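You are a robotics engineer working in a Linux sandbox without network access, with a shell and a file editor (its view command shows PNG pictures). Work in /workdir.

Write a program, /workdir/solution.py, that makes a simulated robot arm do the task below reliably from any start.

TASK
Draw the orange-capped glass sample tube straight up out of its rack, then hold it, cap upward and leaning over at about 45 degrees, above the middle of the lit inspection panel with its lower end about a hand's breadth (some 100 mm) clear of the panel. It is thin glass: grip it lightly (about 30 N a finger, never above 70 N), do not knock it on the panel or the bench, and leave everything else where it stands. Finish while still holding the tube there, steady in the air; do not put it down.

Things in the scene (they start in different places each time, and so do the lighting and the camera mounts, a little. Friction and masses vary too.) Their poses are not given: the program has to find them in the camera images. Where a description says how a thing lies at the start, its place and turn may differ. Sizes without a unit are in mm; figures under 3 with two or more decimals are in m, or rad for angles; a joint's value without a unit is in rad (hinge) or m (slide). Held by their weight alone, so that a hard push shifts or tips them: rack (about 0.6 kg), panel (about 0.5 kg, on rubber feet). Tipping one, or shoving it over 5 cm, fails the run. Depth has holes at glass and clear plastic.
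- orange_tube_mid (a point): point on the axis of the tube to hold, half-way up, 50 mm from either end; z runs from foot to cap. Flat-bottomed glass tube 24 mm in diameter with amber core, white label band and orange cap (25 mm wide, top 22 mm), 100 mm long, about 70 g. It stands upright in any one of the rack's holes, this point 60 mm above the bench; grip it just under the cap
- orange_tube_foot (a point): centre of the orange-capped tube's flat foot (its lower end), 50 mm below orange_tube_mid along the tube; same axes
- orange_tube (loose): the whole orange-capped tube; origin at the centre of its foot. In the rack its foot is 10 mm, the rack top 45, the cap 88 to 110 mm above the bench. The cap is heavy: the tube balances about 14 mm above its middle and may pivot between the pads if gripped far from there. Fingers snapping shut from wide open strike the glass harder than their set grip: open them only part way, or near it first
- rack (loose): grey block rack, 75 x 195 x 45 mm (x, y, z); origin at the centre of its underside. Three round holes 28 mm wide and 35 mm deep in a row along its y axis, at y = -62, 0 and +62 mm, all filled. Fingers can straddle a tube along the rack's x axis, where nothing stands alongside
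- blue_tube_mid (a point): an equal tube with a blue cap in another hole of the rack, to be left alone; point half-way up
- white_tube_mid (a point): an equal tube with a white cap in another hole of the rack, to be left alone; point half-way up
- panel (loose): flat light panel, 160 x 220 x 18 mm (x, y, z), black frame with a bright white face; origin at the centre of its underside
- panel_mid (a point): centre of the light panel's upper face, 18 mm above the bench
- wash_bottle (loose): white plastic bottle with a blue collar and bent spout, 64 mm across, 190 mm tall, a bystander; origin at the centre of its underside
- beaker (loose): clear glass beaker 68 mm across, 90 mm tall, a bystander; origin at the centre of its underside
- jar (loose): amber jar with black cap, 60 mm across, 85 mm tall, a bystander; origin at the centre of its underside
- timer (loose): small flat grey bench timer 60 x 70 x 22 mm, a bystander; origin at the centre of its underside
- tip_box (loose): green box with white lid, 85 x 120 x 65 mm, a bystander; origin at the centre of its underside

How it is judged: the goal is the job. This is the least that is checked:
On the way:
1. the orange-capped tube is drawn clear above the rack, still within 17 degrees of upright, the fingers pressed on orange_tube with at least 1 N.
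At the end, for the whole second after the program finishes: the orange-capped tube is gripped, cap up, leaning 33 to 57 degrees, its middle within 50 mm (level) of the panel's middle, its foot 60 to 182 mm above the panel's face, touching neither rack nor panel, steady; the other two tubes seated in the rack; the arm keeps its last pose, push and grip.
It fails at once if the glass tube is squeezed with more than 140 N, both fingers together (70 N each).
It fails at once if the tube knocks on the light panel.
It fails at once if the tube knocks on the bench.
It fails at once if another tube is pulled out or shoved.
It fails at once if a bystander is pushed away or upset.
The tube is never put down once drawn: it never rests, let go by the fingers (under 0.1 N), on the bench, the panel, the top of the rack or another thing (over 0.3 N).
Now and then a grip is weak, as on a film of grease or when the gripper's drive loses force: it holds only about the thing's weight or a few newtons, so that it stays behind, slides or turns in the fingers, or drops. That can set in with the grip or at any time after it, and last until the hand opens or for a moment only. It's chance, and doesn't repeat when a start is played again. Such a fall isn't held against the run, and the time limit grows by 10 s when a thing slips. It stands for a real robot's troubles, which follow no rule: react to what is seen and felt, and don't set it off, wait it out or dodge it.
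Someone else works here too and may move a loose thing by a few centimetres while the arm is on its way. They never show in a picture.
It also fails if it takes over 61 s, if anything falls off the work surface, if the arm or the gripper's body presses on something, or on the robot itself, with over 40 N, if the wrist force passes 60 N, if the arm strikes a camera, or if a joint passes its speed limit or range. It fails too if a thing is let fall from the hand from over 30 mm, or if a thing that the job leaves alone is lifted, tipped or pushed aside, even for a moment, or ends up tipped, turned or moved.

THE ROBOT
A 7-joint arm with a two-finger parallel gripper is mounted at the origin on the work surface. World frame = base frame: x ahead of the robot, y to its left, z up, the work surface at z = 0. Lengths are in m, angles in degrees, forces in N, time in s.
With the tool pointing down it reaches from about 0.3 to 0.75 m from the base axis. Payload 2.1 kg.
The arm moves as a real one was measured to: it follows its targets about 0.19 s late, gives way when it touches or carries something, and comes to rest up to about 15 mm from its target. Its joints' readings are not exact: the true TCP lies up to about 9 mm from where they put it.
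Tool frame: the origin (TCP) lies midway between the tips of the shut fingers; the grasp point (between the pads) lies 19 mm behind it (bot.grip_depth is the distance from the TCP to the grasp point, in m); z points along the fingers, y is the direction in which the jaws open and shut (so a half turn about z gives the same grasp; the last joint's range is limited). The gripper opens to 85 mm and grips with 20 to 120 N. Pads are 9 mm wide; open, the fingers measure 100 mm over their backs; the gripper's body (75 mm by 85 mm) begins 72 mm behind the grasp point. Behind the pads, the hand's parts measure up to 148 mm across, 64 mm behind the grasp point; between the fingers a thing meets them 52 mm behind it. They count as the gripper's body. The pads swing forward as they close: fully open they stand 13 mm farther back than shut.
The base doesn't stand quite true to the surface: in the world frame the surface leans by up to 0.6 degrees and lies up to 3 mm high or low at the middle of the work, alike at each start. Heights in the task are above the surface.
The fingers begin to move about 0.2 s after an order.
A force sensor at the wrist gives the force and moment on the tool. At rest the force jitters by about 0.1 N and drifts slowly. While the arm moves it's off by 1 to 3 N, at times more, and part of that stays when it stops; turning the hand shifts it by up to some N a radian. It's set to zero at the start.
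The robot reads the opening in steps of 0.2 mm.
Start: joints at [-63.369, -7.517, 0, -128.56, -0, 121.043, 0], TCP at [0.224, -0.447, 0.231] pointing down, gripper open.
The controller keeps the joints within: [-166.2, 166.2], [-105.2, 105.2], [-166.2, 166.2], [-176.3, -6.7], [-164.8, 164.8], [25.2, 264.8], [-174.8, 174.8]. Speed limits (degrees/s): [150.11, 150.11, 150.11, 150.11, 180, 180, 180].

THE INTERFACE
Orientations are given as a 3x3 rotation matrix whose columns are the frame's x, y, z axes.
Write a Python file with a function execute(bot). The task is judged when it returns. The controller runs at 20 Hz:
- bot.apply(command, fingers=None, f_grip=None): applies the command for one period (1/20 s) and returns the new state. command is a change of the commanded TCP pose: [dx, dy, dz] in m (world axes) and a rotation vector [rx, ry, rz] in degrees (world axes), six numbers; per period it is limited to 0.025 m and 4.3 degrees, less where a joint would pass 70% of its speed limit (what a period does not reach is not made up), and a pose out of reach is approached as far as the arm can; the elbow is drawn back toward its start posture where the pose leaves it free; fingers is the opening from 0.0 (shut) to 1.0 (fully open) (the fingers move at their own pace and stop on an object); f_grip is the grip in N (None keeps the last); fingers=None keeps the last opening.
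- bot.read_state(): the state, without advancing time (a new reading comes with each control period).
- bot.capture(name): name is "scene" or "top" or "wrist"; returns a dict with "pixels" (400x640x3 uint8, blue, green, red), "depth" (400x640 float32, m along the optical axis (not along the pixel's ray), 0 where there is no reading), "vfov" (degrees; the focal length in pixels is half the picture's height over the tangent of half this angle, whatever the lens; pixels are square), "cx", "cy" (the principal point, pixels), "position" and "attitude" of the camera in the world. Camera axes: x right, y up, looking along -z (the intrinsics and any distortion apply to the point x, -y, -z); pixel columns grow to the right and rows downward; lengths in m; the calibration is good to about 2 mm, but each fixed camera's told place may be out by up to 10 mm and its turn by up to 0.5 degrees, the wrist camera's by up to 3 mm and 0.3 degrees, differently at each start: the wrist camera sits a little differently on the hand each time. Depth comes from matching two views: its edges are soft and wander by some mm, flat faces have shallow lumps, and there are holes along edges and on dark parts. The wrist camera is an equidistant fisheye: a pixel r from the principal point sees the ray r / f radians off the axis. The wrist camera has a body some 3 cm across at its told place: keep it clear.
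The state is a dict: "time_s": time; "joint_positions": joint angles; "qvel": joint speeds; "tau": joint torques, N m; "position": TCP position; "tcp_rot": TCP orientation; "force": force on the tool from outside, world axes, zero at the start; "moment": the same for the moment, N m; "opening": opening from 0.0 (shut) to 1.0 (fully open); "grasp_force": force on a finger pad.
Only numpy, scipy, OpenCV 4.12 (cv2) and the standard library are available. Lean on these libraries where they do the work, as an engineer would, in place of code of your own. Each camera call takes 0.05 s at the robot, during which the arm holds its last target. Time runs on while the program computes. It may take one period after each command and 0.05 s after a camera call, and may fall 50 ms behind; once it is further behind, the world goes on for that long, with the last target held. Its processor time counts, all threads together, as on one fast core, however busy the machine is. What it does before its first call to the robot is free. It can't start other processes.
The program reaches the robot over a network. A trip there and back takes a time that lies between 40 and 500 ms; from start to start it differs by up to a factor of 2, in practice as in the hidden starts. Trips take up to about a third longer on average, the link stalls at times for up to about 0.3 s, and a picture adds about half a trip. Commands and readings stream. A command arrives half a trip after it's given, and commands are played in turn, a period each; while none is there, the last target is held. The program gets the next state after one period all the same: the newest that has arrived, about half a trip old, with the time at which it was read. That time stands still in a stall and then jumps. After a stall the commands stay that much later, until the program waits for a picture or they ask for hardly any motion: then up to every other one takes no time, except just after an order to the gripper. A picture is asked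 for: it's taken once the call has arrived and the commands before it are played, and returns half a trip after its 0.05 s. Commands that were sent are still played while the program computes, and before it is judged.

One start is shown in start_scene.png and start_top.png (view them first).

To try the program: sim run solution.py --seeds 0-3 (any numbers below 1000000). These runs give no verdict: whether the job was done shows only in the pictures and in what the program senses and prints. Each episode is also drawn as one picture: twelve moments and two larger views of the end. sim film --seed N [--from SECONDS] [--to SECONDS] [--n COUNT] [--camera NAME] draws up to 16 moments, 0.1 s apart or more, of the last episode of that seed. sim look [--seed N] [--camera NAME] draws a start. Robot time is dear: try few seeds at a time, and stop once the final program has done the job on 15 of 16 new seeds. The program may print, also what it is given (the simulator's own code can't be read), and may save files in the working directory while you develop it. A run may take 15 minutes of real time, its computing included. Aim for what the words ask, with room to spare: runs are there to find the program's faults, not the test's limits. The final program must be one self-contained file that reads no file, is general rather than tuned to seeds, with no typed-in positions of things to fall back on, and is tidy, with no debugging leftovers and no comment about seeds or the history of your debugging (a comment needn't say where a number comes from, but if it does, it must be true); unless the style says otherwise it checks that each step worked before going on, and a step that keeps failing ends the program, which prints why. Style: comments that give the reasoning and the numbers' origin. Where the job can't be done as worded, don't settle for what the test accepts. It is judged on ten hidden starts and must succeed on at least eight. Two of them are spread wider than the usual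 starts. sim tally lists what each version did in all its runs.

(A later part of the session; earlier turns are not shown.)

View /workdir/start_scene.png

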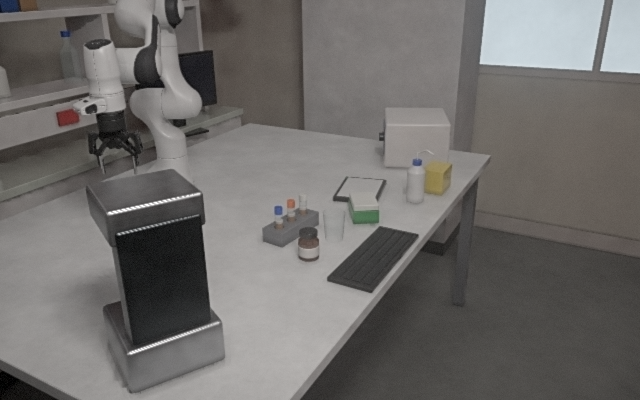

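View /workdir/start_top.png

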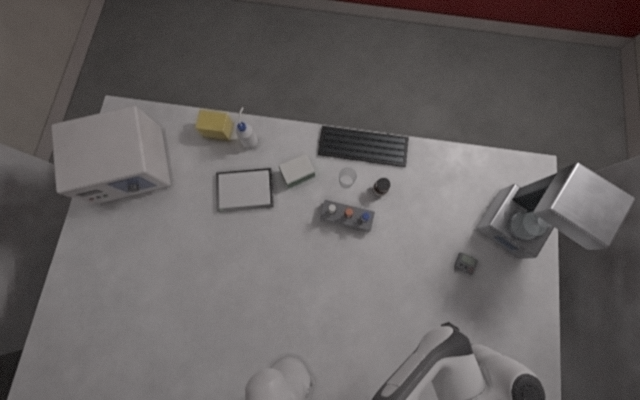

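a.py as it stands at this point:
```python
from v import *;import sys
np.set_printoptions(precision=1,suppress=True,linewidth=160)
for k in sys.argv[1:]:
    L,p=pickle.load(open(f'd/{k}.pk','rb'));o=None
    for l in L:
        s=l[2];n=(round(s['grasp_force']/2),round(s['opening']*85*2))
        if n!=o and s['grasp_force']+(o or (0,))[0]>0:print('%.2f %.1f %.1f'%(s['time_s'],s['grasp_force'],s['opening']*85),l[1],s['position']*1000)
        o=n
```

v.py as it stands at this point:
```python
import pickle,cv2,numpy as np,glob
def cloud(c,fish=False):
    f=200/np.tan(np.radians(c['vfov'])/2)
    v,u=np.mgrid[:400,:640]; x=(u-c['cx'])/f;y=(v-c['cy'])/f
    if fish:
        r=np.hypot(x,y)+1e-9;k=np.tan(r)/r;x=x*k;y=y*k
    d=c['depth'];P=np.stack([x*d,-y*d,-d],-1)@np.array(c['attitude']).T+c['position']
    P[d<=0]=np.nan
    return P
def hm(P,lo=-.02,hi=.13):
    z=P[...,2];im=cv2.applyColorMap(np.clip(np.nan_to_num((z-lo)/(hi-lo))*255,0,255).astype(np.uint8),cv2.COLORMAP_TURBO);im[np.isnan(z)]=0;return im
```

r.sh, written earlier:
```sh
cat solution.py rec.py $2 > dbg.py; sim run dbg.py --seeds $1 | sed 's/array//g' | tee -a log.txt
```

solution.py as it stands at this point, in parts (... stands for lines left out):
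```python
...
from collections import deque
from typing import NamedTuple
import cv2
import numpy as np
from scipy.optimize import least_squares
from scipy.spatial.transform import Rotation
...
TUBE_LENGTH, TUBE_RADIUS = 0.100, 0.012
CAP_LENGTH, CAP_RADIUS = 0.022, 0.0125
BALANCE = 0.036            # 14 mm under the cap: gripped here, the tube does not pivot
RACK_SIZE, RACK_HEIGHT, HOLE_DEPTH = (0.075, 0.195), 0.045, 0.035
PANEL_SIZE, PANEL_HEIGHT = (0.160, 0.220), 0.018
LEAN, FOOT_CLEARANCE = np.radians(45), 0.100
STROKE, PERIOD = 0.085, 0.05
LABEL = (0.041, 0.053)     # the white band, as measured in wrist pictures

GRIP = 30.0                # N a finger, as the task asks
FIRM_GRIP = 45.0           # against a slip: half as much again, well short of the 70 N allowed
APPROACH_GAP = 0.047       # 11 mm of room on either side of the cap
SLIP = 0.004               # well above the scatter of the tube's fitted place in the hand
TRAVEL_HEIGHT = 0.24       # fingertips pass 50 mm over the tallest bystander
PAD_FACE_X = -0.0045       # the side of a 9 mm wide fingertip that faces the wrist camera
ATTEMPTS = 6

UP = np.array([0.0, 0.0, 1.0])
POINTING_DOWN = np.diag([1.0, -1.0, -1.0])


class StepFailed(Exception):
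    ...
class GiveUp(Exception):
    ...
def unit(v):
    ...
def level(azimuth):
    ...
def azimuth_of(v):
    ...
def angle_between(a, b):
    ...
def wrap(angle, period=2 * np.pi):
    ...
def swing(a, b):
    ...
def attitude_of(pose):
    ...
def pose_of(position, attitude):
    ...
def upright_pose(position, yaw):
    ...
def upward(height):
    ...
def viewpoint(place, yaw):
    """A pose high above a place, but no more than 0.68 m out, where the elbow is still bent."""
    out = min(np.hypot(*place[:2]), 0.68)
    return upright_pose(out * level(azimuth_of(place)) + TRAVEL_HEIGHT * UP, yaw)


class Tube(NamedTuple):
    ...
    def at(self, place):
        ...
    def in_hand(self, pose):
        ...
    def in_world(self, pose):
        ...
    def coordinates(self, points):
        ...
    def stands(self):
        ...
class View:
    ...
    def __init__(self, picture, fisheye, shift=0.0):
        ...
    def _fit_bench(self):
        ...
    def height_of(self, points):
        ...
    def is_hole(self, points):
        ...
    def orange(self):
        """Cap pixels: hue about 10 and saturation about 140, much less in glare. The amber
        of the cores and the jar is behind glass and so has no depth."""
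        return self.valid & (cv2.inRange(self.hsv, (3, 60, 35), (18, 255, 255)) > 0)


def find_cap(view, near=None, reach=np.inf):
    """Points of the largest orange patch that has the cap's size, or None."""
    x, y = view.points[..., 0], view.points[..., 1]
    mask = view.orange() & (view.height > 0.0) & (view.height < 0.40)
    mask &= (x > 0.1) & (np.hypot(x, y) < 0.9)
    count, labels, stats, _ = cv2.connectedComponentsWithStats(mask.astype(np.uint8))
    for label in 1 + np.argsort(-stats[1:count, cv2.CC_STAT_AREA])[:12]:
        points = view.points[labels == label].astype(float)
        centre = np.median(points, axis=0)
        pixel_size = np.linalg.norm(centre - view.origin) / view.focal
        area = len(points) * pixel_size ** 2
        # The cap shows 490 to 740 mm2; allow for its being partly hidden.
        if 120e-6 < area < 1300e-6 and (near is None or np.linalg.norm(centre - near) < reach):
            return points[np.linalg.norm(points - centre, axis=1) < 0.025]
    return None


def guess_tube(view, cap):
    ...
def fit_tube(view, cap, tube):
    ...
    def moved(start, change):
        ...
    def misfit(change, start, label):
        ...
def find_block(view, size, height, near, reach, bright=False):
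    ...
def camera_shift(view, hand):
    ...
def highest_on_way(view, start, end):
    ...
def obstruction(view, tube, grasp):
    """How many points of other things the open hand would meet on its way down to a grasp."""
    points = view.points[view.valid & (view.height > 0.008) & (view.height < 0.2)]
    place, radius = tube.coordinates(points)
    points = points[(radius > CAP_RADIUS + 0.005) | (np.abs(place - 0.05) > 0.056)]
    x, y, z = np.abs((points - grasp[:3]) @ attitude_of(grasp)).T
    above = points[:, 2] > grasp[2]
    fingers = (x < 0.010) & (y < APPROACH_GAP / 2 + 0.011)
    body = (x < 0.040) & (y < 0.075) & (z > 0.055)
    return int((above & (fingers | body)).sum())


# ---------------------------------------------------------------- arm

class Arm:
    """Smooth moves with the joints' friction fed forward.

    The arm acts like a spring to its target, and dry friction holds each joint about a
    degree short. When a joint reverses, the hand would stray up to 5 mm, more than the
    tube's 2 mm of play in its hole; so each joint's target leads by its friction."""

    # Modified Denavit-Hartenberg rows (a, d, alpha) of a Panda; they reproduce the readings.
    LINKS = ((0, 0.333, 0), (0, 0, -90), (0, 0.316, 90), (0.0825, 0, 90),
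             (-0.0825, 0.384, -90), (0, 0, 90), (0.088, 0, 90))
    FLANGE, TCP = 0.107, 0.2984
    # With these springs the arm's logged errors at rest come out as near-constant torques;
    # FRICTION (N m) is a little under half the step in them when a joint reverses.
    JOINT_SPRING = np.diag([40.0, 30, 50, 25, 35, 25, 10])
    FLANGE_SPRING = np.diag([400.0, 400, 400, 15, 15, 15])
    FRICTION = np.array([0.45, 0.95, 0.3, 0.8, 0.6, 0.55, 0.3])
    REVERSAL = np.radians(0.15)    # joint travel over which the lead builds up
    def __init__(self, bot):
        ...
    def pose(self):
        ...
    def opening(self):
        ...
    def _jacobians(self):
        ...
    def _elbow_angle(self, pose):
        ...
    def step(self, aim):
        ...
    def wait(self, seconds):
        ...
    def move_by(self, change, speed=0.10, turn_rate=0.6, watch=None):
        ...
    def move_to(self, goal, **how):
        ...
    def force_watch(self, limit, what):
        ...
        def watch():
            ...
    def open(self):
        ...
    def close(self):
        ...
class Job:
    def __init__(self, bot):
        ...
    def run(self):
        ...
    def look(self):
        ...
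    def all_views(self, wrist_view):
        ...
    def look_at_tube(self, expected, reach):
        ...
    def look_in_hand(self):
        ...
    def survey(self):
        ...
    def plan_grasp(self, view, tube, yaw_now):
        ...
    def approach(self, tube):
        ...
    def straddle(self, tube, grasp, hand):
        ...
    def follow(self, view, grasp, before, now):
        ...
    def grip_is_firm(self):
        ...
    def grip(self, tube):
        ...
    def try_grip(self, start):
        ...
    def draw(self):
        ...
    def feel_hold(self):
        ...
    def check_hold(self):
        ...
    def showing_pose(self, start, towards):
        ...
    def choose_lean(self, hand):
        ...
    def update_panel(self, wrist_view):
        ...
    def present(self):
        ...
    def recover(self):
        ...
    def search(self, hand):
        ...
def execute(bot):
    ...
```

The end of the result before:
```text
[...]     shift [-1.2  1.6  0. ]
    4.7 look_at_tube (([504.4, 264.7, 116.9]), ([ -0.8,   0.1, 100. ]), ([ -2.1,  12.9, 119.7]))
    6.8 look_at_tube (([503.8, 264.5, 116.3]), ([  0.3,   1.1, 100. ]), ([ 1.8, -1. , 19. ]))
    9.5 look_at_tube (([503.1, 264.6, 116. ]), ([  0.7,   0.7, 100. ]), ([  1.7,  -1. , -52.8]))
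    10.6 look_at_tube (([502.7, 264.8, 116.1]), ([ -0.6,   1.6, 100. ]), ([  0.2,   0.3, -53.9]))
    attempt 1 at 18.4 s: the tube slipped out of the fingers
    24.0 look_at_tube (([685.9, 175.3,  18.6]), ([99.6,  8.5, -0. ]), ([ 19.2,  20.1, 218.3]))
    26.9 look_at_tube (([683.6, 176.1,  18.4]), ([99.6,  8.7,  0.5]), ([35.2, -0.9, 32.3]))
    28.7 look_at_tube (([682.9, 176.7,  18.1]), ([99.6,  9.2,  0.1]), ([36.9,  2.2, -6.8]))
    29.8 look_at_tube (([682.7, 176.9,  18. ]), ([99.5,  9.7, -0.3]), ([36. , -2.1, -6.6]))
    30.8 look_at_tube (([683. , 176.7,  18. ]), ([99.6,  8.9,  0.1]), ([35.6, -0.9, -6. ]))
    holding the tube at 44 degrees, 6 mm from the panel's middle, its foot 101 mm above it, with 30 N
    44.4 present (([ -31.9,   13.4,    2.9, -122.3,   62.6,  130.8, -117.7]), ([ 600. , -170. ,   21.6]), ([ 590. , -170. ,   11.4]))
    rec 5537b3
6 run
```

```bash
cd /workdir; awk '/^seed (26):/{p=1} p{print} /rec /{p=0}' o.txt | grep look_in; python3 a.py 0557dc; python3 - <<'E'
from v import *
im=[]
L,p=pickle.load(open('d/2e90f5.pk','rb'));im.append(p[-1][1]['pixels'])
L,p=pickle.load(open('d/0557dc.pk','rb'));im.append(p[-1][1]['pixels'])
L,p=pickle.load(open('d/03cae9.pk','rb'));print([n for n,c,s in p]);im.append([c for n,c,s in p if n=='wrist'][-1]['pixels']);im.append([c for n,c,s in p if n=='top'][-1]['pixels'])
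cv2.imwrite('m.png',np.vstack([np.hstack(im[:2]),np.hstack(im[2:])]))
E
```

View /workdir/m.png

```text
    11.6 look_in_hand (([  2. ,   0.5, -53. ]), ([ -0. ,   0.3, -57.3]), '29.3', ([574.5, 109.3,  61.4]))
    13.3 look_in_hand (([  2.1,   0.3, -53. ]), ([  0. ,  -0.1, -57.3]), '29.3', ([573.6, 108.3,  78.1]))
    16.2 look_in_hand (([  2. ,   0.4, -53.1]), ([ -0.1,   0. , -57.3]), '29.3', ([575.9, 111.6, 194.6]))
    20.2 look_in_hand (([  2. ,   0.5, -53.1]), ([  0.1,   0.2, -57.3]), '29.3', ([ 569. , -210.7,  178. ]))
    22.0 look_in_hand (([ -2.2,   0.4, -26.9]), ([  0.6,   0.6, -57.3]), '12.6', ([ 596.5, -227.5,  156.2]))
    23.7 look_in_hand (([ -2.5,   0.3, -26.5]), ([  0.4,   0.2, -57.3]), '11.5', ([ 595.6, -208.9,  174.5]))
    24.5 look_in_hand (([ -2.5,   0.3, -26.4]), ([  0.4,   0.1, -57.3]), '11.5', ([ 595.6, -208.9,  174.5]))
10.95 0.4 24.8 0.0 [574.2 109.3  61.3]
11.01 24.5 23.5 0.0 [574.3 109.3  61.3]
11.04 29.2 23.5 0.0 [574.4 109.3  61.4]
21.11 0.0 28.1 0.36 [ 585.7 -222.2  165.6]
21.17 0.2 30.6 0.36 [ 587.8 -223.5  163.2]
21.52 4.5 27.1 0.0 [ 595.4 -227.4  155.6]
21.57 43.8 22.7 0.0 [ 595.8 -227.4  155.6]
22.15 11.5 24.1 0.0 [ 596.6 -227.5  156.2]
['wrist', 'top', 'wrist', 'wrist', 'wrist', 'wrist', 'wrist', 'wrist', 'wrist', 'wrist', 'wrist', 'wrist', 'wrist', 'wrist', 'wrist', 'wrist', 'wrist', 'wrist', 'wrist', 'top', 'wrist', 'top']
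```

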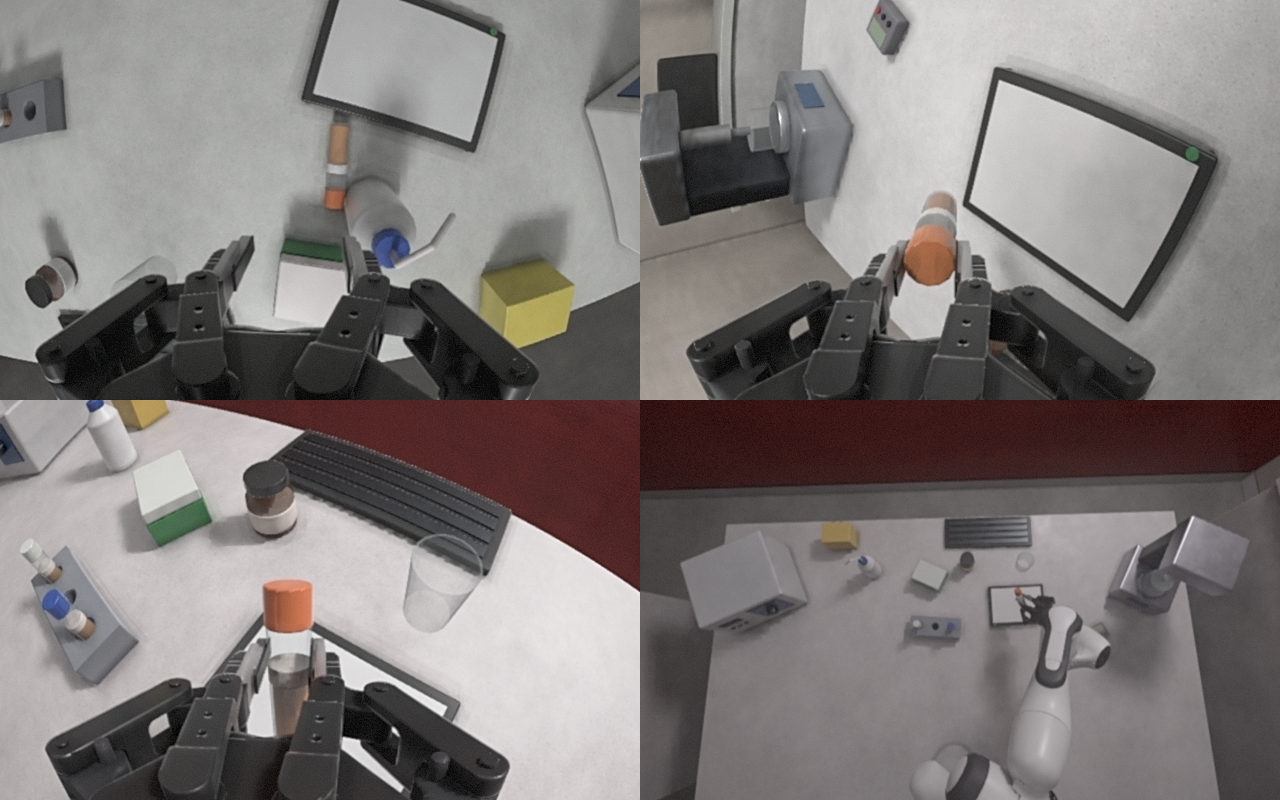

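```bash
cd /workdir; cat > b.py <<'E'
from v import *;import solution as S
np.set_printoptions(precision=2,suppress=True,linewidth=180)
for f in sorted(glob.glob('d/*.pk')):
    L,p=pickle.load(open(f,'rb'))
    c=[c for n,c,s in p if n=='top'][0];v=S.View(c,False)
    x,y=v.points[...,0],v.points[...,1]
    m=v.orange()&(v.height>0)&(v.height<.4)&(x>.1)&(np.hypot(x,y)<.9)
    n,l,st,_=cv2.connectedComponentsWithStats(m.astype(np.uint8))
    o=[(int(st[i,4]),np.median(v.hsv[l==i],0).astype(int).tolist(),int(np.median(v.height[l==i])*1000)) for i in 1+np.argsort(-st[1:,4])[:3]]
    b=np.median(v.hsv[v.valid&(abs(v.height)<.004)],0)
    P=np.array([l[2]['position'] for l in L[:110]]);C=np.cumsum([l[0] for l in L[:110]],0)[:,:3]+P[0]
    dev=np.linalg.norm(P[:,None]-np.vstack([C*(1-k)+np.roll(C,1,0)*k for k in(0,.25,.5,.75)])[None],axis=2).min(1).max()
    print(f[2:8],b,o,'dev %.0f'%(dev*1000))
E
python3 b.py; cat solution.py | sed -n '/^class Job/,$p'
```

```text
03cae9 [171.  12. 132.] [(27, [6, 77, 135], 108)] dev 10
0557dc [165.   5. 149.] [(42, [9, 77, 132], 101)] dev 10
141d84 [165.   5. 132.] [(44, [8, 79, 125], 103)] dev 9
1d59b8 [  0.   6. 129.] [(37, [7, 76, 117], 107)] dev 12
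2e90f5 [ 12.   8. 128.] [(46, [7, 81, 119], 105)] dev 7
345222 [ 18.  13. 136.] [(31, [8, 73, 137], 107)] dev 9
3a3733 [165.   3. 138.] [(40, [9, 76, 125], 107)] dev 9
46628b [  8.   8. 127.] [(43, [8, 83, 118], 103)] dev 7
4cfe81 [ 20.   5. 142.] [(50, [7, 85, 117], 104)] dev 8
52cf40 [ 17.   14.  150.5] [(56, [8, 92, 104], 102)] dev 12
5537b3 [  0.   4. 130.] [(47, [8, 86, 126], 104)] dev 12
5a87e1 [ 10.   5. 151.] [(50, [8, 84, 119], 105)] dev 9
6df457 [165.   5. 136.] [(44, [8, 76, 136], 107)] dev 13
7078e7 [ 11.  12. 147.] [(41, [7, 77, 137], 106)] dev 7
70a02e [ 25.  13. 127.] [(58, [8, 86, 119], 104)] dev 12
8e0c9b [ 15.  13. 141.] [(46, [9, 79, 144], 106)] dev 16
a055d7 [ 19.  14. 141.] [(59, [9, 86, 104], 105)] dev 11
a37aff [ 30.   5. 123.] [(47, [8, 81, 134], 101)] dev 9
b905aa [ 15.  13. 141.] [(46, [9, 79, 144], 105)] dev 13
bc69fb [165.   5. 153.] [(40, [9, 78, 143], 108)] dev 11
c32eb7 [  0.  11. 152.] [(46, [7, 84, 98], 103)] dev 8
c52651 [ 15.  12. 126.] [(45, [7, 81, 116], 103)] dev 11
c9e84f [ 13.  12. 129.] [(35, [9, 86, 117], 108)] dev 6
ca0f51 [  5.  11. 136.] [(53, [8, 84, 123], 101)] dev 7
e27ca6 [ 18.  13. 138.] [(25, [8, 69, 145], 108)] dev 11
e9cf6c [ 10.   5. 151.] [(54, [8, 85, 118], 104)] dev 11
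f0039d [ 16.  18. 143.] [(52, [8, 82, 124], 100)] dev 9
f1afa5 [ 17.  12. 130.] [(45, [8, 86, 121], 105)] dev 9
class Job:
    def __init__(self, bot):
        self.bot, self.arm = bot, Arm(bot)
        # The arm is still at rest, so this picture gives the camera's told mount exactly.
        picture, hand = bot.capture("wrist"), self.arm.pose()
        self.mount = ((picture["position"] - hand[:3]) @ attitude_of(hand),
                      attitude_of(hand).T @ picture["attitude"])
        self.shift = None       # the mount's error, found at the first look
        self.overview = self.panel = None
        self.held = None        # the tube in tool axes, while it is in the hand
        self.slippery = False   # whether it has slid although the fingers pressed fully
        self.faded = False      # whether their force has faded since the last picture

    def run(self):
        for attempt in range(ATTEMPTS):
            try:
                tube = self.approach(self.survey()) if self.panel is None else self.recover()
                self.grip(tube)
                self.draw()
                self.present()
                return
            except StepFailed as failure:
                print(f"attempt {attempt + 1} at {self.arm.state['time_s']:.1f} s: {failure}")
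        raise GiveUp(f"{ATTEMPTS} attempts failed")

    # -- looking

    def look(self):
        """A wrist picture and the hand's pose at the moment it was taken."""
        picture = self.bot.capture("wrist")
        self.arm.state = self.bot.read_state()
        attitude = picture["attitude"] @ self.mount[1].T
        hand = pose_of(picture["position"] - attitude @ self.mount[0], attitude)
        if self.shift is None:
            self.shift = camera_shift(View(picture, fisheye=True), hand)
        return View(picture, fisheye=True, shift=attitude @ self.shift), hand

    def all_views(self, wrist_view):
        """The wrist's view, then the less exact fixed cameras', each taken only if needed."""
        yield wrist_view
        for camera in ("top", "scene"):
            yield View(self.bot.capture(camera), fisheye=False)

    def look_at_tube(self, expected, reach):
        view, hand = self.look()
        cap = find_cap(view, expected.top, reach)
        if cap is None:
            raise StepFailed("the tube is not where it was last seen")
        return view, hand, fit_tube(view, cap, guess_tube(view, cap))

    def look_in_hand(self):
        """Update the tube's place in the hand; also returns how far it has slipped."""
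        view, hand = self.look()
        expected = self.held.in_world(hand)
        cap = find_cap(view, expected.top, 0.07)
        self.feel_hold()
        if cap is None:    # the fingers still feel the tube, so on no account let go
            return view, hand, 0.0
        # Start from the cap as seen now, in case the tube has slid a long way.
        slid = np.median(expected.coordinates(cap)[0]) - CAP_LENGTH / 4
        start = Tube(expected.at(slid), expected.axis) if abs(slid) > CAP_LENGTH / 2 else expected
        now = fit_tube(view, cap, start).in_hand(hand)
        slip = max(np.linalg.norm(now.top - self.held.top),
                   BALANCE * angle_between(now.axis, self.held.axis))
        self.held = now
        return view, hand, slip

    def survey(self):
        """Rough places of the panel and the tube, from above."""
        view = View(self.bot.capture("top"), fisheye=False)
        # The search covers the whole half ring ahead that the arm reaches.
        panel = find_block(view, PANEL_SIZE, PANEL_HEIGHT, np.array([0.5, 0.0]), 0.5, bright=True)
        cap = find_cap(view)
        if panel is None or cap is None:
            raise StepFailed("the top camera does not show both the panel and the orange cap")
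        self.overview, self.panel = view, panel[0]
        return guess_tube(view, cap)

    # -- picking up

    def plan_grasp(self, view, tube, yaw_now):
        """The hand comes from above. Its jaws cross the rack, or a lying tube."""
        centre = tube.at(BALANCE)
        if tube.stands():
            centre[2] -= self.bot.grip_depth
            rack = find_block(view, RACK_SIZE, RACK_HEIGHT, centre, 0.075)
            headings = [rack[1]] if rack else yaw_now + np.radians([0, 30, -30, 60, -60, 90])
        else:
            # Tips 7 mm past the axis stay 5 mm clear of what the tube lies on.
            centre, rack = centre - 0.007 * UP, None
            headings = [azimuth_of(tube.axis)]
        if not 0.27 < np.hypot(*centre[:2]) < 0.79:
            raise GiveUp("the tube is out of reach")
        # Of the two equal grasps take the one nearer the present yaw, if the last joint,
        # which is about the yaw less the bearing, then stays 35 degrees from its stop.
        bearing, grasps = azimuth_of(centre), []
        for heading in headings:
            yaw = yaw_now + wrap(heading - yaw_now, np.pi)
            if abs(yaw - bearing) > np.radians(140):
                yaw = bearing + wrap(heading - bearing, np.pi)
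            grasps.append(upright_pose(centre, yaw))
        if rack:
            return grasps[0]
        grasp = min(grasps, key=lambda pose: obstruction(view, tube, pose))
        if obstruction(view, tube, grasp) > 60:
            raise GiveUp("there is no room for the fingers beside the tube")
        return grasp

    def approach(self, tube):
        """Travel high, find the tube with the wrist camera and straddle it."""
        arm = self.arm
        arm.gap = APPROACH_GAP
        if self.shift is None:
            yaw = self.plan_grasp(self.overview, tube, azimuth_of(tube.top))[5]
        else:
            yaw = arm.pose()[5]
        arm.move_to(viewpoint(tube.top, yaw), speed=0.25, turn_rate=0.8)
        view, hand, tube = self.look_at_tube(tube, 0.15)
        grasp = self.plan_grasp(view, tube, hand[5])

        # Line up with the tips 20 mm above the tube. Anything more than a small correction
        # means that it has been moved, and perhaps turned.
        for _ in range(5):
            rise = max(tube.top[2], grasp[2] + 0.020) + 0.020 - grasp[2]
            arm.move_by(grasp + upward(rise) - hand, turn_rate=0.8)
            view, hand, seen = self.look_at_tube(tube, 0.10)
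            grasp, tube = self.follow(view, grasp, tube, seen), seen
            if np.linalg.norm((grasp - hand)[:2]) < 0.004 and abs(grasp[5] - hand[5]) < 0.06:
                break
        else:
            raise StepFailed("the hand does not settle above the tube")
        return self.straddle(tube, grasp, hand)

    def straddle(self, tube, grasp, hand):
        """The pads are 9 mm wide, so the tube should be within 1.5 mm of their middle line;
        a like error between the jaws is taken up by the tube's play in its hole."""
        arm = self.arm
        for _ in range(4):
            arm.move_by(grasp - hand, speed=0.05,
                        watch=arm.force_watch(6.0, "the fingers met something on the way down"))
            view, hand, seen = self.look_at_tube(tube, 0.05)
            if np.linalg.norm(seen.top - tube.top) > 0.008:
                raise StepFailed("the tube moved while the hand came down")
            grasp, tube = self.follow(view, grasp, tube, seen), seen
            error = (grasp - hand)[:3] @ attitude_of(hand)
            if (np.abs(error) < [0.0015, 0.0015, 0.0025]).all():
                return tube
        if (np.abs(error) > 0.003).any():
            raise StepFailed("the fingers do not settle round the tube")
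        return tube

    def follow(self, view, grasp, before, now):
        """The grasp brought up to date with a new sight of the tube."""
        if np.linalg.norm(now.top - before.top) > 0.008:
            return self.plan_grasp(view, now, grasp[5])
        return np.r_[grasp[:3] + now.at(BALANCE) - before.at(BALANCE), grasp[3:]]

    def grip_is_firm(self):
        """A sound grip reads about 29 N at an opening of 21.5 to 23.5 mm."""
        return (abs(self.arm.opening() - 0.023) < 0.004
                and self.arm.state["grasp_force"] > 0.85 * GRIP)

    def grip(self, tube):
        self.arm.close()
        if not self.grip_is_firm():
            raise StepFailed(f"poor grip: {self.arm.state['grasp_force']:.0f} N "
                             f"at {1000 * self.arm.opening():.0f} mm")
        self.held, self.slippery, self.faded = tube.in_hand(self.arm.pose()), False, False

    def try_grip(self, start):
        """Lift 18 mm, half the hole's depth. A weak grip shows here, where the tube is not
        yet drawn and can be seated again and gripped afresh."""
        arm = self.arm
        seat = self.held.in_world(start).at(TUBE_LENGTH)[2]
        try:
            # A jammed tube would lift the rack, which weighs 6 N.
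            arm.move_by(upward(HOLE_DEPTH / 2), speed=0.03,
                        watch=arm.force_watch(6.0, "the tube sticks"))
            _, hand, slip = self.look_in_hand()
            if slip > SLIP / 2 or not self.grip_is_firm():
                raise StepFailed(f"weak grip: {arm.state['grasp_force']:.0f} N, "
                                 f"and the tube slipped {1000 * slip:.0f} mm")
        except StepFailed:
            if self.held is not None:
                lifted = self.held.in_world(arm.pose()).at(TUBE_LENGTH)[2] - seat
                if lifted > 0.002:
                    arm.move_by(upward(-lifted), speed=0.03)
                self.held = None
            raise
        return hand

    def draw(self):
        """Straight up, until the foot is 30 mm above the tallest thing on the way to the
        panel, the other caps included."""
        view, start, _ = self.look_in_hand()
        hand = self.try_grip(start) if self.held.in_world(start).stands() else start
        clear = max(highest_on_way(self.overview, start, self.panel) + 0.030,
                    PANEL_HEIGHT + FOOT_CLEARANCE)
        for _ in range(4):
            short = clear - view.height_of(self.held.in_world(hand).at(TUBE_LENGTH))
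            if short < 0.012:
                return
            back_in_line = np.r_[start[:2] - hand[:2], np.zeros(4)]
            self.arm.move_by(upward(short) + back_in_line, speed=0.06, watch=self.feel_hold)
            view, hand, _ = self.check_hold()
        raise StepFailed("the tube keeps sliding down as it is lifted")

    # -- holding

    def feel_hold(self):
        """In the air the tube cannot be gripped afresh, so ask for more force as soon as the
        fingers' force fades, and go back to the light grip once they deliver it again."""
        arm = self.arm
        if arm.opening() < TUBE_RADIUS:
            self.held = None
            raise StepFailed("the tube slipped out of the fingers")
        if arm.state["grasp_force"] < 0.85 * GRIP:
            arm.grip, self.faded = FIRM_GRIP, True
        elif arm.state["grasp_force"] > 0.9 * FIRM_GRIP and not self.slippery:
            arm.grip = GRIP

    def check_hold(self):
        """A slip under full force means slippery glass: keep the firmer grip from then on.
        The later moves go by where the tube now sits."""
        view, hand, slip = self.look_in_hand()
        if slip > SLIP:
            print(f"the tube slipped {1000 * slip:.0f} mm in the fingers")
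            if not self.faded:
                self.arm.grip, self.slippery = FIRM_GRIP, True
        self.faded = False
        return view, hand, slip

    def showing_pose(self, start, towards):
        """The pose, turned least from start, that leans the cap towards this azimuth with the
        tube's middle over the panel's and its foot at the asked height."""
        axis = np.sin(LEAN) * level(towards) + np.cos(LEAN) * UP
        attitude = attitude_of(start)
        attitude = swing(attitude @ self.held.axis, axis).as_matrix() @ attitude
        middle = self.panel + (FOOT_CLEARANCE + axis[2] * TUBE_LENGTH / 2) * UP
        return pose_of(middle - attitude @ self.held.at(TUBE_LENGTH / 2), attitude)

    def choose_lean(self, hand):
        """The yaw from which to tilt the hand, and the azimuth to lean the cap towards.

        The fingers end up pointing 60 degrees to one side of straight out from the base:
        the hand then lies on the near side, away from the bystanders, without the elbow
        folding up. A tube gripped lengthwise is leant onto one pad, which bears it."""
        bearing, options = azimuth_of(self.panel), []
        askew = angle_between(self.held.axis, -UP)
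        for heading in bearing + np.radians([-60, 60]):
            towards = heading if askew > LEAN else heading + np.pi
            if askew < LEAN / 2:
                yaws = heading + np.radians([-90, 90])
            else:
                yaws = [towards - azimuth_of(POINTING_DOWN @ self.held.axis)]
            options += [(bearing + wrap(yaw - bearing), towards) for yaw in yaws]
        return min(options, key=lambda o: abs(o[0] - hand[5])
                   + 10 * max(0.0, abs(o[0] - bearing) - np.radians(120)))

    def update_panel(self, wrist_view):
        """The panel may have been moved since the survey, and the hand may hide it."""
        for view in self.all_views(wrist_view):
            panel = find_block(view, PANEL_SIZE, PANEL_HEIGHT, self.panel, 0.10, bright=True)
            if panel is not None:
                self.panel = panel[0] + (PANEL_HEIGHT - wrist_view.height_of(panel[0])) * UP
                return
        raise GiveUp("no camera shows the panel; the tube is still in the hand")

    def present(self):
        arm = self.arm
        hand = arm.pose()
        yaw, towards = self.choose_lean(hand)
        goal = self.showing_pose(upright_pose(hand[:3], yaw), towards)
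        # Cross over with the foot at its present height; sink once the panel is seen close up.
        sink = (self.held.in_world(hand).at(TUBE_LENGTH)
                - self.held.in_world(goal).at(TUBE_LENGTH))[2]
        goal = goal + upward(max(sink, 0.0))
        arm.move_to(goal, speed=0.13, watch=self.feel_hold)

        steady = 0
        for _ in range(10):
            view, hand, slip = self.check_hold()
            self.update_panel(view)
            tube = self.held.in_world(hand)
            aside = np.linalg.norm((tube.at(TUBE_LENGTH / 2) - self.panel)[:2])
            clearance = tube.at(TUBE_LENGTH)[2] - self.panel[2]
            lean = angle_between(tube.axis, UP)
            if (aside > 0.010 or abs(clearance - FOOT_CLEARANCE) > 0.008
                    or abs(lean - LEAN) > np.radians(3)):
                steady = 0
                arm.move_by(self.showing_pose(hand, towards) - hand, speed=0.06,
                            watch=self.feel_hold)
                continue
            # Two pictures in a row must show it in place, and still in the fingers.
            steady = steady + 1 if slip < SLIP / 3 else 0
            if steady == 2:
                print(f"holding the tube at {np.degrees(lean):.0f} degrees, {1000 * aside:.0f} mm "
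                      f"from the panel's middle, its foot {1000 * clearance:.0f} mm above it, "
                      f"with {arm.state['grasp_force']:.0f} N")
                return
            arm.wait(0.5)
        raise GiveUp("the tube could not be seen steady over the panel; it is still in the hand")

    # -- starting again

    def recover(self):
        """Open the hand and straddle the tube again, wherever it now is."""
        if self.held is not None:
            raise GiveUp("a step failed with the tube in the air; it is still in the hand")
        self.arm.open()
        view, hand = self.look()
        cap = find_cap(view, hand[:3], 0.07)
        if cap is not None:
            tube = fit_tube(view, cap, guess_tube(view, cap))
            grasp = self.plan_grasp(view, tube, hand[5])
            if np.linalg.norm((grasp - hand)[:2]) < 0.005 and np.abs(grasp - hand)[3:].max() < 0.1:
                return self.straddle(tube, grasp, hand)    # it is still between the fingers
        return self.approach(self.search(hand))

    def search(self, hand):
        """Back away upward and look for the cap with every camera."""
        arm = self.arm
        if hand[2] < 0.13:    # clear of the caps before any turn
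            arm.move_by(upward(0.14 - hand[2]))
        # The second place is for when the hand itself hides the tube.
        for place in (hand[:2], 0.35 * level(azimuth_of(hand))):
            arm.move_to(viewpoint(place, hand[5]), speed=0.2, turn_rate=0.8)
            for view in self.all_views(self.look()[0]):
                cap = find_cap(view)
                if cap is not None:
                    return guess_tube(view, cap)
        raise StepFailed("no camera shows the orange cap")


def execute(bot):
    try:
        Job(bot).run()
    except GiveUp as reason:
        print(f"stopped: {reason}")
```

```bash
cd /workdir; python3 - <<'E'
s=open('solution.py').read()
def rep(a,b):
    global s
    assert s.count(a)==1,a
    s=s.replace(a,b)
rep('''        """Cap pixels: hue about 10 and saturation about 140, much less in glare. The amber
        of the cores and the jar is behind glass and so has no depth."""
        return self.valid & (cv2.inRange(self.hsv, (3, 60, 35), (18, 255, 255)) > 0)
''','''        """Cap pixels: hue about 9, saturation about 140 close up but only 70 in the fixed
        cameras, where the small cap blurs into the bench (under 20). The amber of the cores
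        and the jar is behind glass and so has no depth."""
        least = 60 if self.fisheye else 45
        return self.valid & (cv2.inRange(self.hsv, (1, least, 35), (18, 255, 255)) > 0)
''')
rep('''allow for its being partly hidden.
        if 120e-6 < area < 1300e-6''','''allow for its being partly hidden, or blurred.
        if 120e-6 < area < 2000e-6''')
rep('(view.height > 0.0) &','(view.height > 0.004) &')
rep('''    return upright_pose(out * level(azimuth_of(place)) + TRAVEL_HEIGHT * UP, yaw)''','''    bearing = azimuth_of(place)
    yaw = np.clip(yaw, bearing - MAX_TWIST, bearing + MAX_TWIST)
    return upright_pose(out * level(bearing) + TRAVEL_HEIGHT * UP, yaw)''')
rep('ATTEMPTS = 6','''HOVER_HEIGHT = 0.13        # fingertips 20 mm over the caps in the rack
MAX_TWIST = np.radians(140)    # yaw less bearing: the last joint stays 35 degrees from its stop
ATTEMPTS = 6''')
rep('''        # Of the two equal grasps take the one nearer the present yaw, if the last joint,
        # which is about the yaw less the bearing, then stays 35 degrees from its stop.
''','''        # Of the two equal grasps take the one nearer the present yaw, if the last joint allows.
''')
rep('abs(yaw - bearing) > np.radians(140)','abs(yaw - bearing) > MAX_TWIST')
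rep('''        # Line up with the tips 20 mm above the tube. Anything more than a small correction
        # means that it has been moved, and perhaps turned.
''','''        # Line up above the caps, so that the last stretch is straight down.
''')
rep("rise = max(tube.top[2], grasp[2] + 0.020) + 0.020 - grasp[2]","rise = HOVER_HEIGHT - view.height_of(grasp[:3])")
rep('''        """The grasp brought up to date with a new sight of the tube."""''','''        """The grasp brought up to date with a new sight of the tube. More than the few mm
        by which two sights differ means that it has been moved, and perhaps turned."""''')
rep('''        if hand[2] < 0.13:    # clear of the caps before any turn
            arm.move_by(upward(0.14 - hand[2]))''','''        if hand[2] < HOVER_HEIGHT:    # clear of the caps before any turn
            arm.move_by(upward(HOVER_HEIGHT + 0.01 - hand[2]))''')
rep('''in them when a joint reverses.
''','''in them when a joint reverses
    # (the third joint's is a guess).
''')
rep('''        if obstruction(view, tube, grasp) > 60:
''','''        if obstruction(view, tube, grasp) > 60:    # soft depth edges leave a few stray points
''')
open('solution.py','w').write(s)
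E
sed -i 's/v.height>0)/v.height>.004)/' b.py; python3 b.py | cut -c1-130; sh r.sh 30-32 drop.py >o.txt; grep -v -e look_ -e drawn o.txt
```

```text
03cae9 [171.  12. 132.] [(43, [5, 68, 128], 106)] dev 10
0557dc [165.   5. 149.] [(61, [9, 70, 129], 93)] dev 10
141d84 [165.   5. 132.] [(56, [7, 75, 117], 99)] dev 9
1d59b8 [  0.   6. 129.] [(55, [7, 68, 107], 103)] dev 12
2e90f5 [ 12.   8. 128.] [(61, [6, 75, 115], 98)] dev 7
345222 [ 18.  13. 136.] [(52, [8, 66, 132], 100)] dev 9
3a3733 [165.   3. 138.] [(55, [8, 68, 119], 101)] dev 9
46628b [  8.   8. 127.] [(52, [8, 77, 112], 100)] dev 7
4cfe81 [ 20.   5. 142.] [(62, [7, 80, 114], 101)] dev 8
52cf40 [ 17.   14.  150.5] [(70, [8, 87, 102], 94), (15, [10, 47, 63], 81)] dev 12
5537b3 [  0.   4. 130.] [(59, [8, 79, 120], 101)] dev 12
5a87e1 [ 10.   5. 151.] [(66, [8, 78, 114], 100)] dev 9
6df457 [165.   5. 136.] [(60, [8, 72, 128], 104)] dev 13
7078e7 [ 11.  12. 147.] [(60, [7, 69, 131], 97)] dev 7
70a02e [ 25.  13. 127.] [(72, [8, 80, 114], 99)] dev 12
8e0c9b [ 15.  13. 141.] [(60, [9, 76, 137], 102)] dev 16
a055d7 [ 19.  14. 141.] [(77, [8, 78, 101], 97)] dev 11
a37aff [ 30.   5. 123.] [(62, [8, 75, 124], 94)] dev 9
b905aa [ 15.  13. 141.] [(63, [9, 75, 137], 98)] dev 13
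bc69fb [165.   5. 153.] [(58, [9, 71, 139], 105)] dev 11
c32eb7 [  0.  11. 152.] [(56, [7, 76, 95], 99), (2, [5, 47, 43], 81)] dev 8
c52651 [ 15.  12. 126.] [(60, [7, 74, 113], 91)] dev 11
c9e84f [ 13.  12. 129.] [(46, [9, 78, 113], 106)] dev 6
ca0f51 [  5.  11. 136.] [(69, [8, 78, 114], 91)] dev 7
e27ca6 [ 18.  13. 138.] [(43, [8, 60, 144], 104)] dev 11
e9cf6c [ 10.   5. 151.] [(69, [8, 77, 114], 98)] dev 11
f0039d [ 16.  18. 143.] [(62, [7, 80, 120], 97)] dev 9
f1afa5 [ 17.  12. 130.] [(61, [8, 77, 116], 96)] dev 9
seed 30: ran (43.26 s, 0.49 s of it while the program computed)
  peaks (forces smoothed over 0.04 s; joint_speed as a share of its limit): {'wrist_N': 4.13, 'joint_speed': 0.46}
  printed:
    shift [-1.2  1.2  0. ]
    attempt 1 at 19.9 s: the tube slipped out of the fingers
    holding the tube at 45 degrees, 4 mm from the panel's middle, its foot 96 mm above it, with 30 N
    41.8 present (([ -33.6,    6.4,    0.1, -132.9,   66.2,  132.2, -121.5]), ([ 530. , -190. ,   19.5]), ([ 510., -195.,    9.]))
    rec 020f5f
seed 31: ran (41.92 s, 0.52 s of it while the program computed)
  peaks (forces smoothed over 0.04 s; joint_speed as a share of its limit): {'wrist_N': 1.22, 'joint_speed': 0.37}; upsets: ['panel was moved 18 mm at 17.3 s']
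  printed:
    shift [2.2 3.4 0. ]
    attempt 1 at 17.3 s: the tube slipped out of the fingers
    holding the tube at 44 degrees, 9 mm from the panel's middle, its foot 101 mm above it, with 30 N
    40.4 present (([ -17.3,    9.7,   12. , -128.1,   64.8,  134.1, -117.7]), ([595. ,  65. ,  21.4]), ([590. ,  45. ,  24.6]))
    rec e0152f
seed 32: ran (28.93 s, 0.31 s of it while the program computed)
  peaks (forces smoothed over 0.04 s; joint_speed as a share of its limit): {'wrist_N': 1.61, 'joint_speed': 0.43}
  printed:
    shift [0.4 0.9 0. ]
    attempt 1 at 21.5 s: the tube slipped out of the fingers
    stopped: there is no room for the fingers beside the tube
    rec 9be4a6
3 run
```

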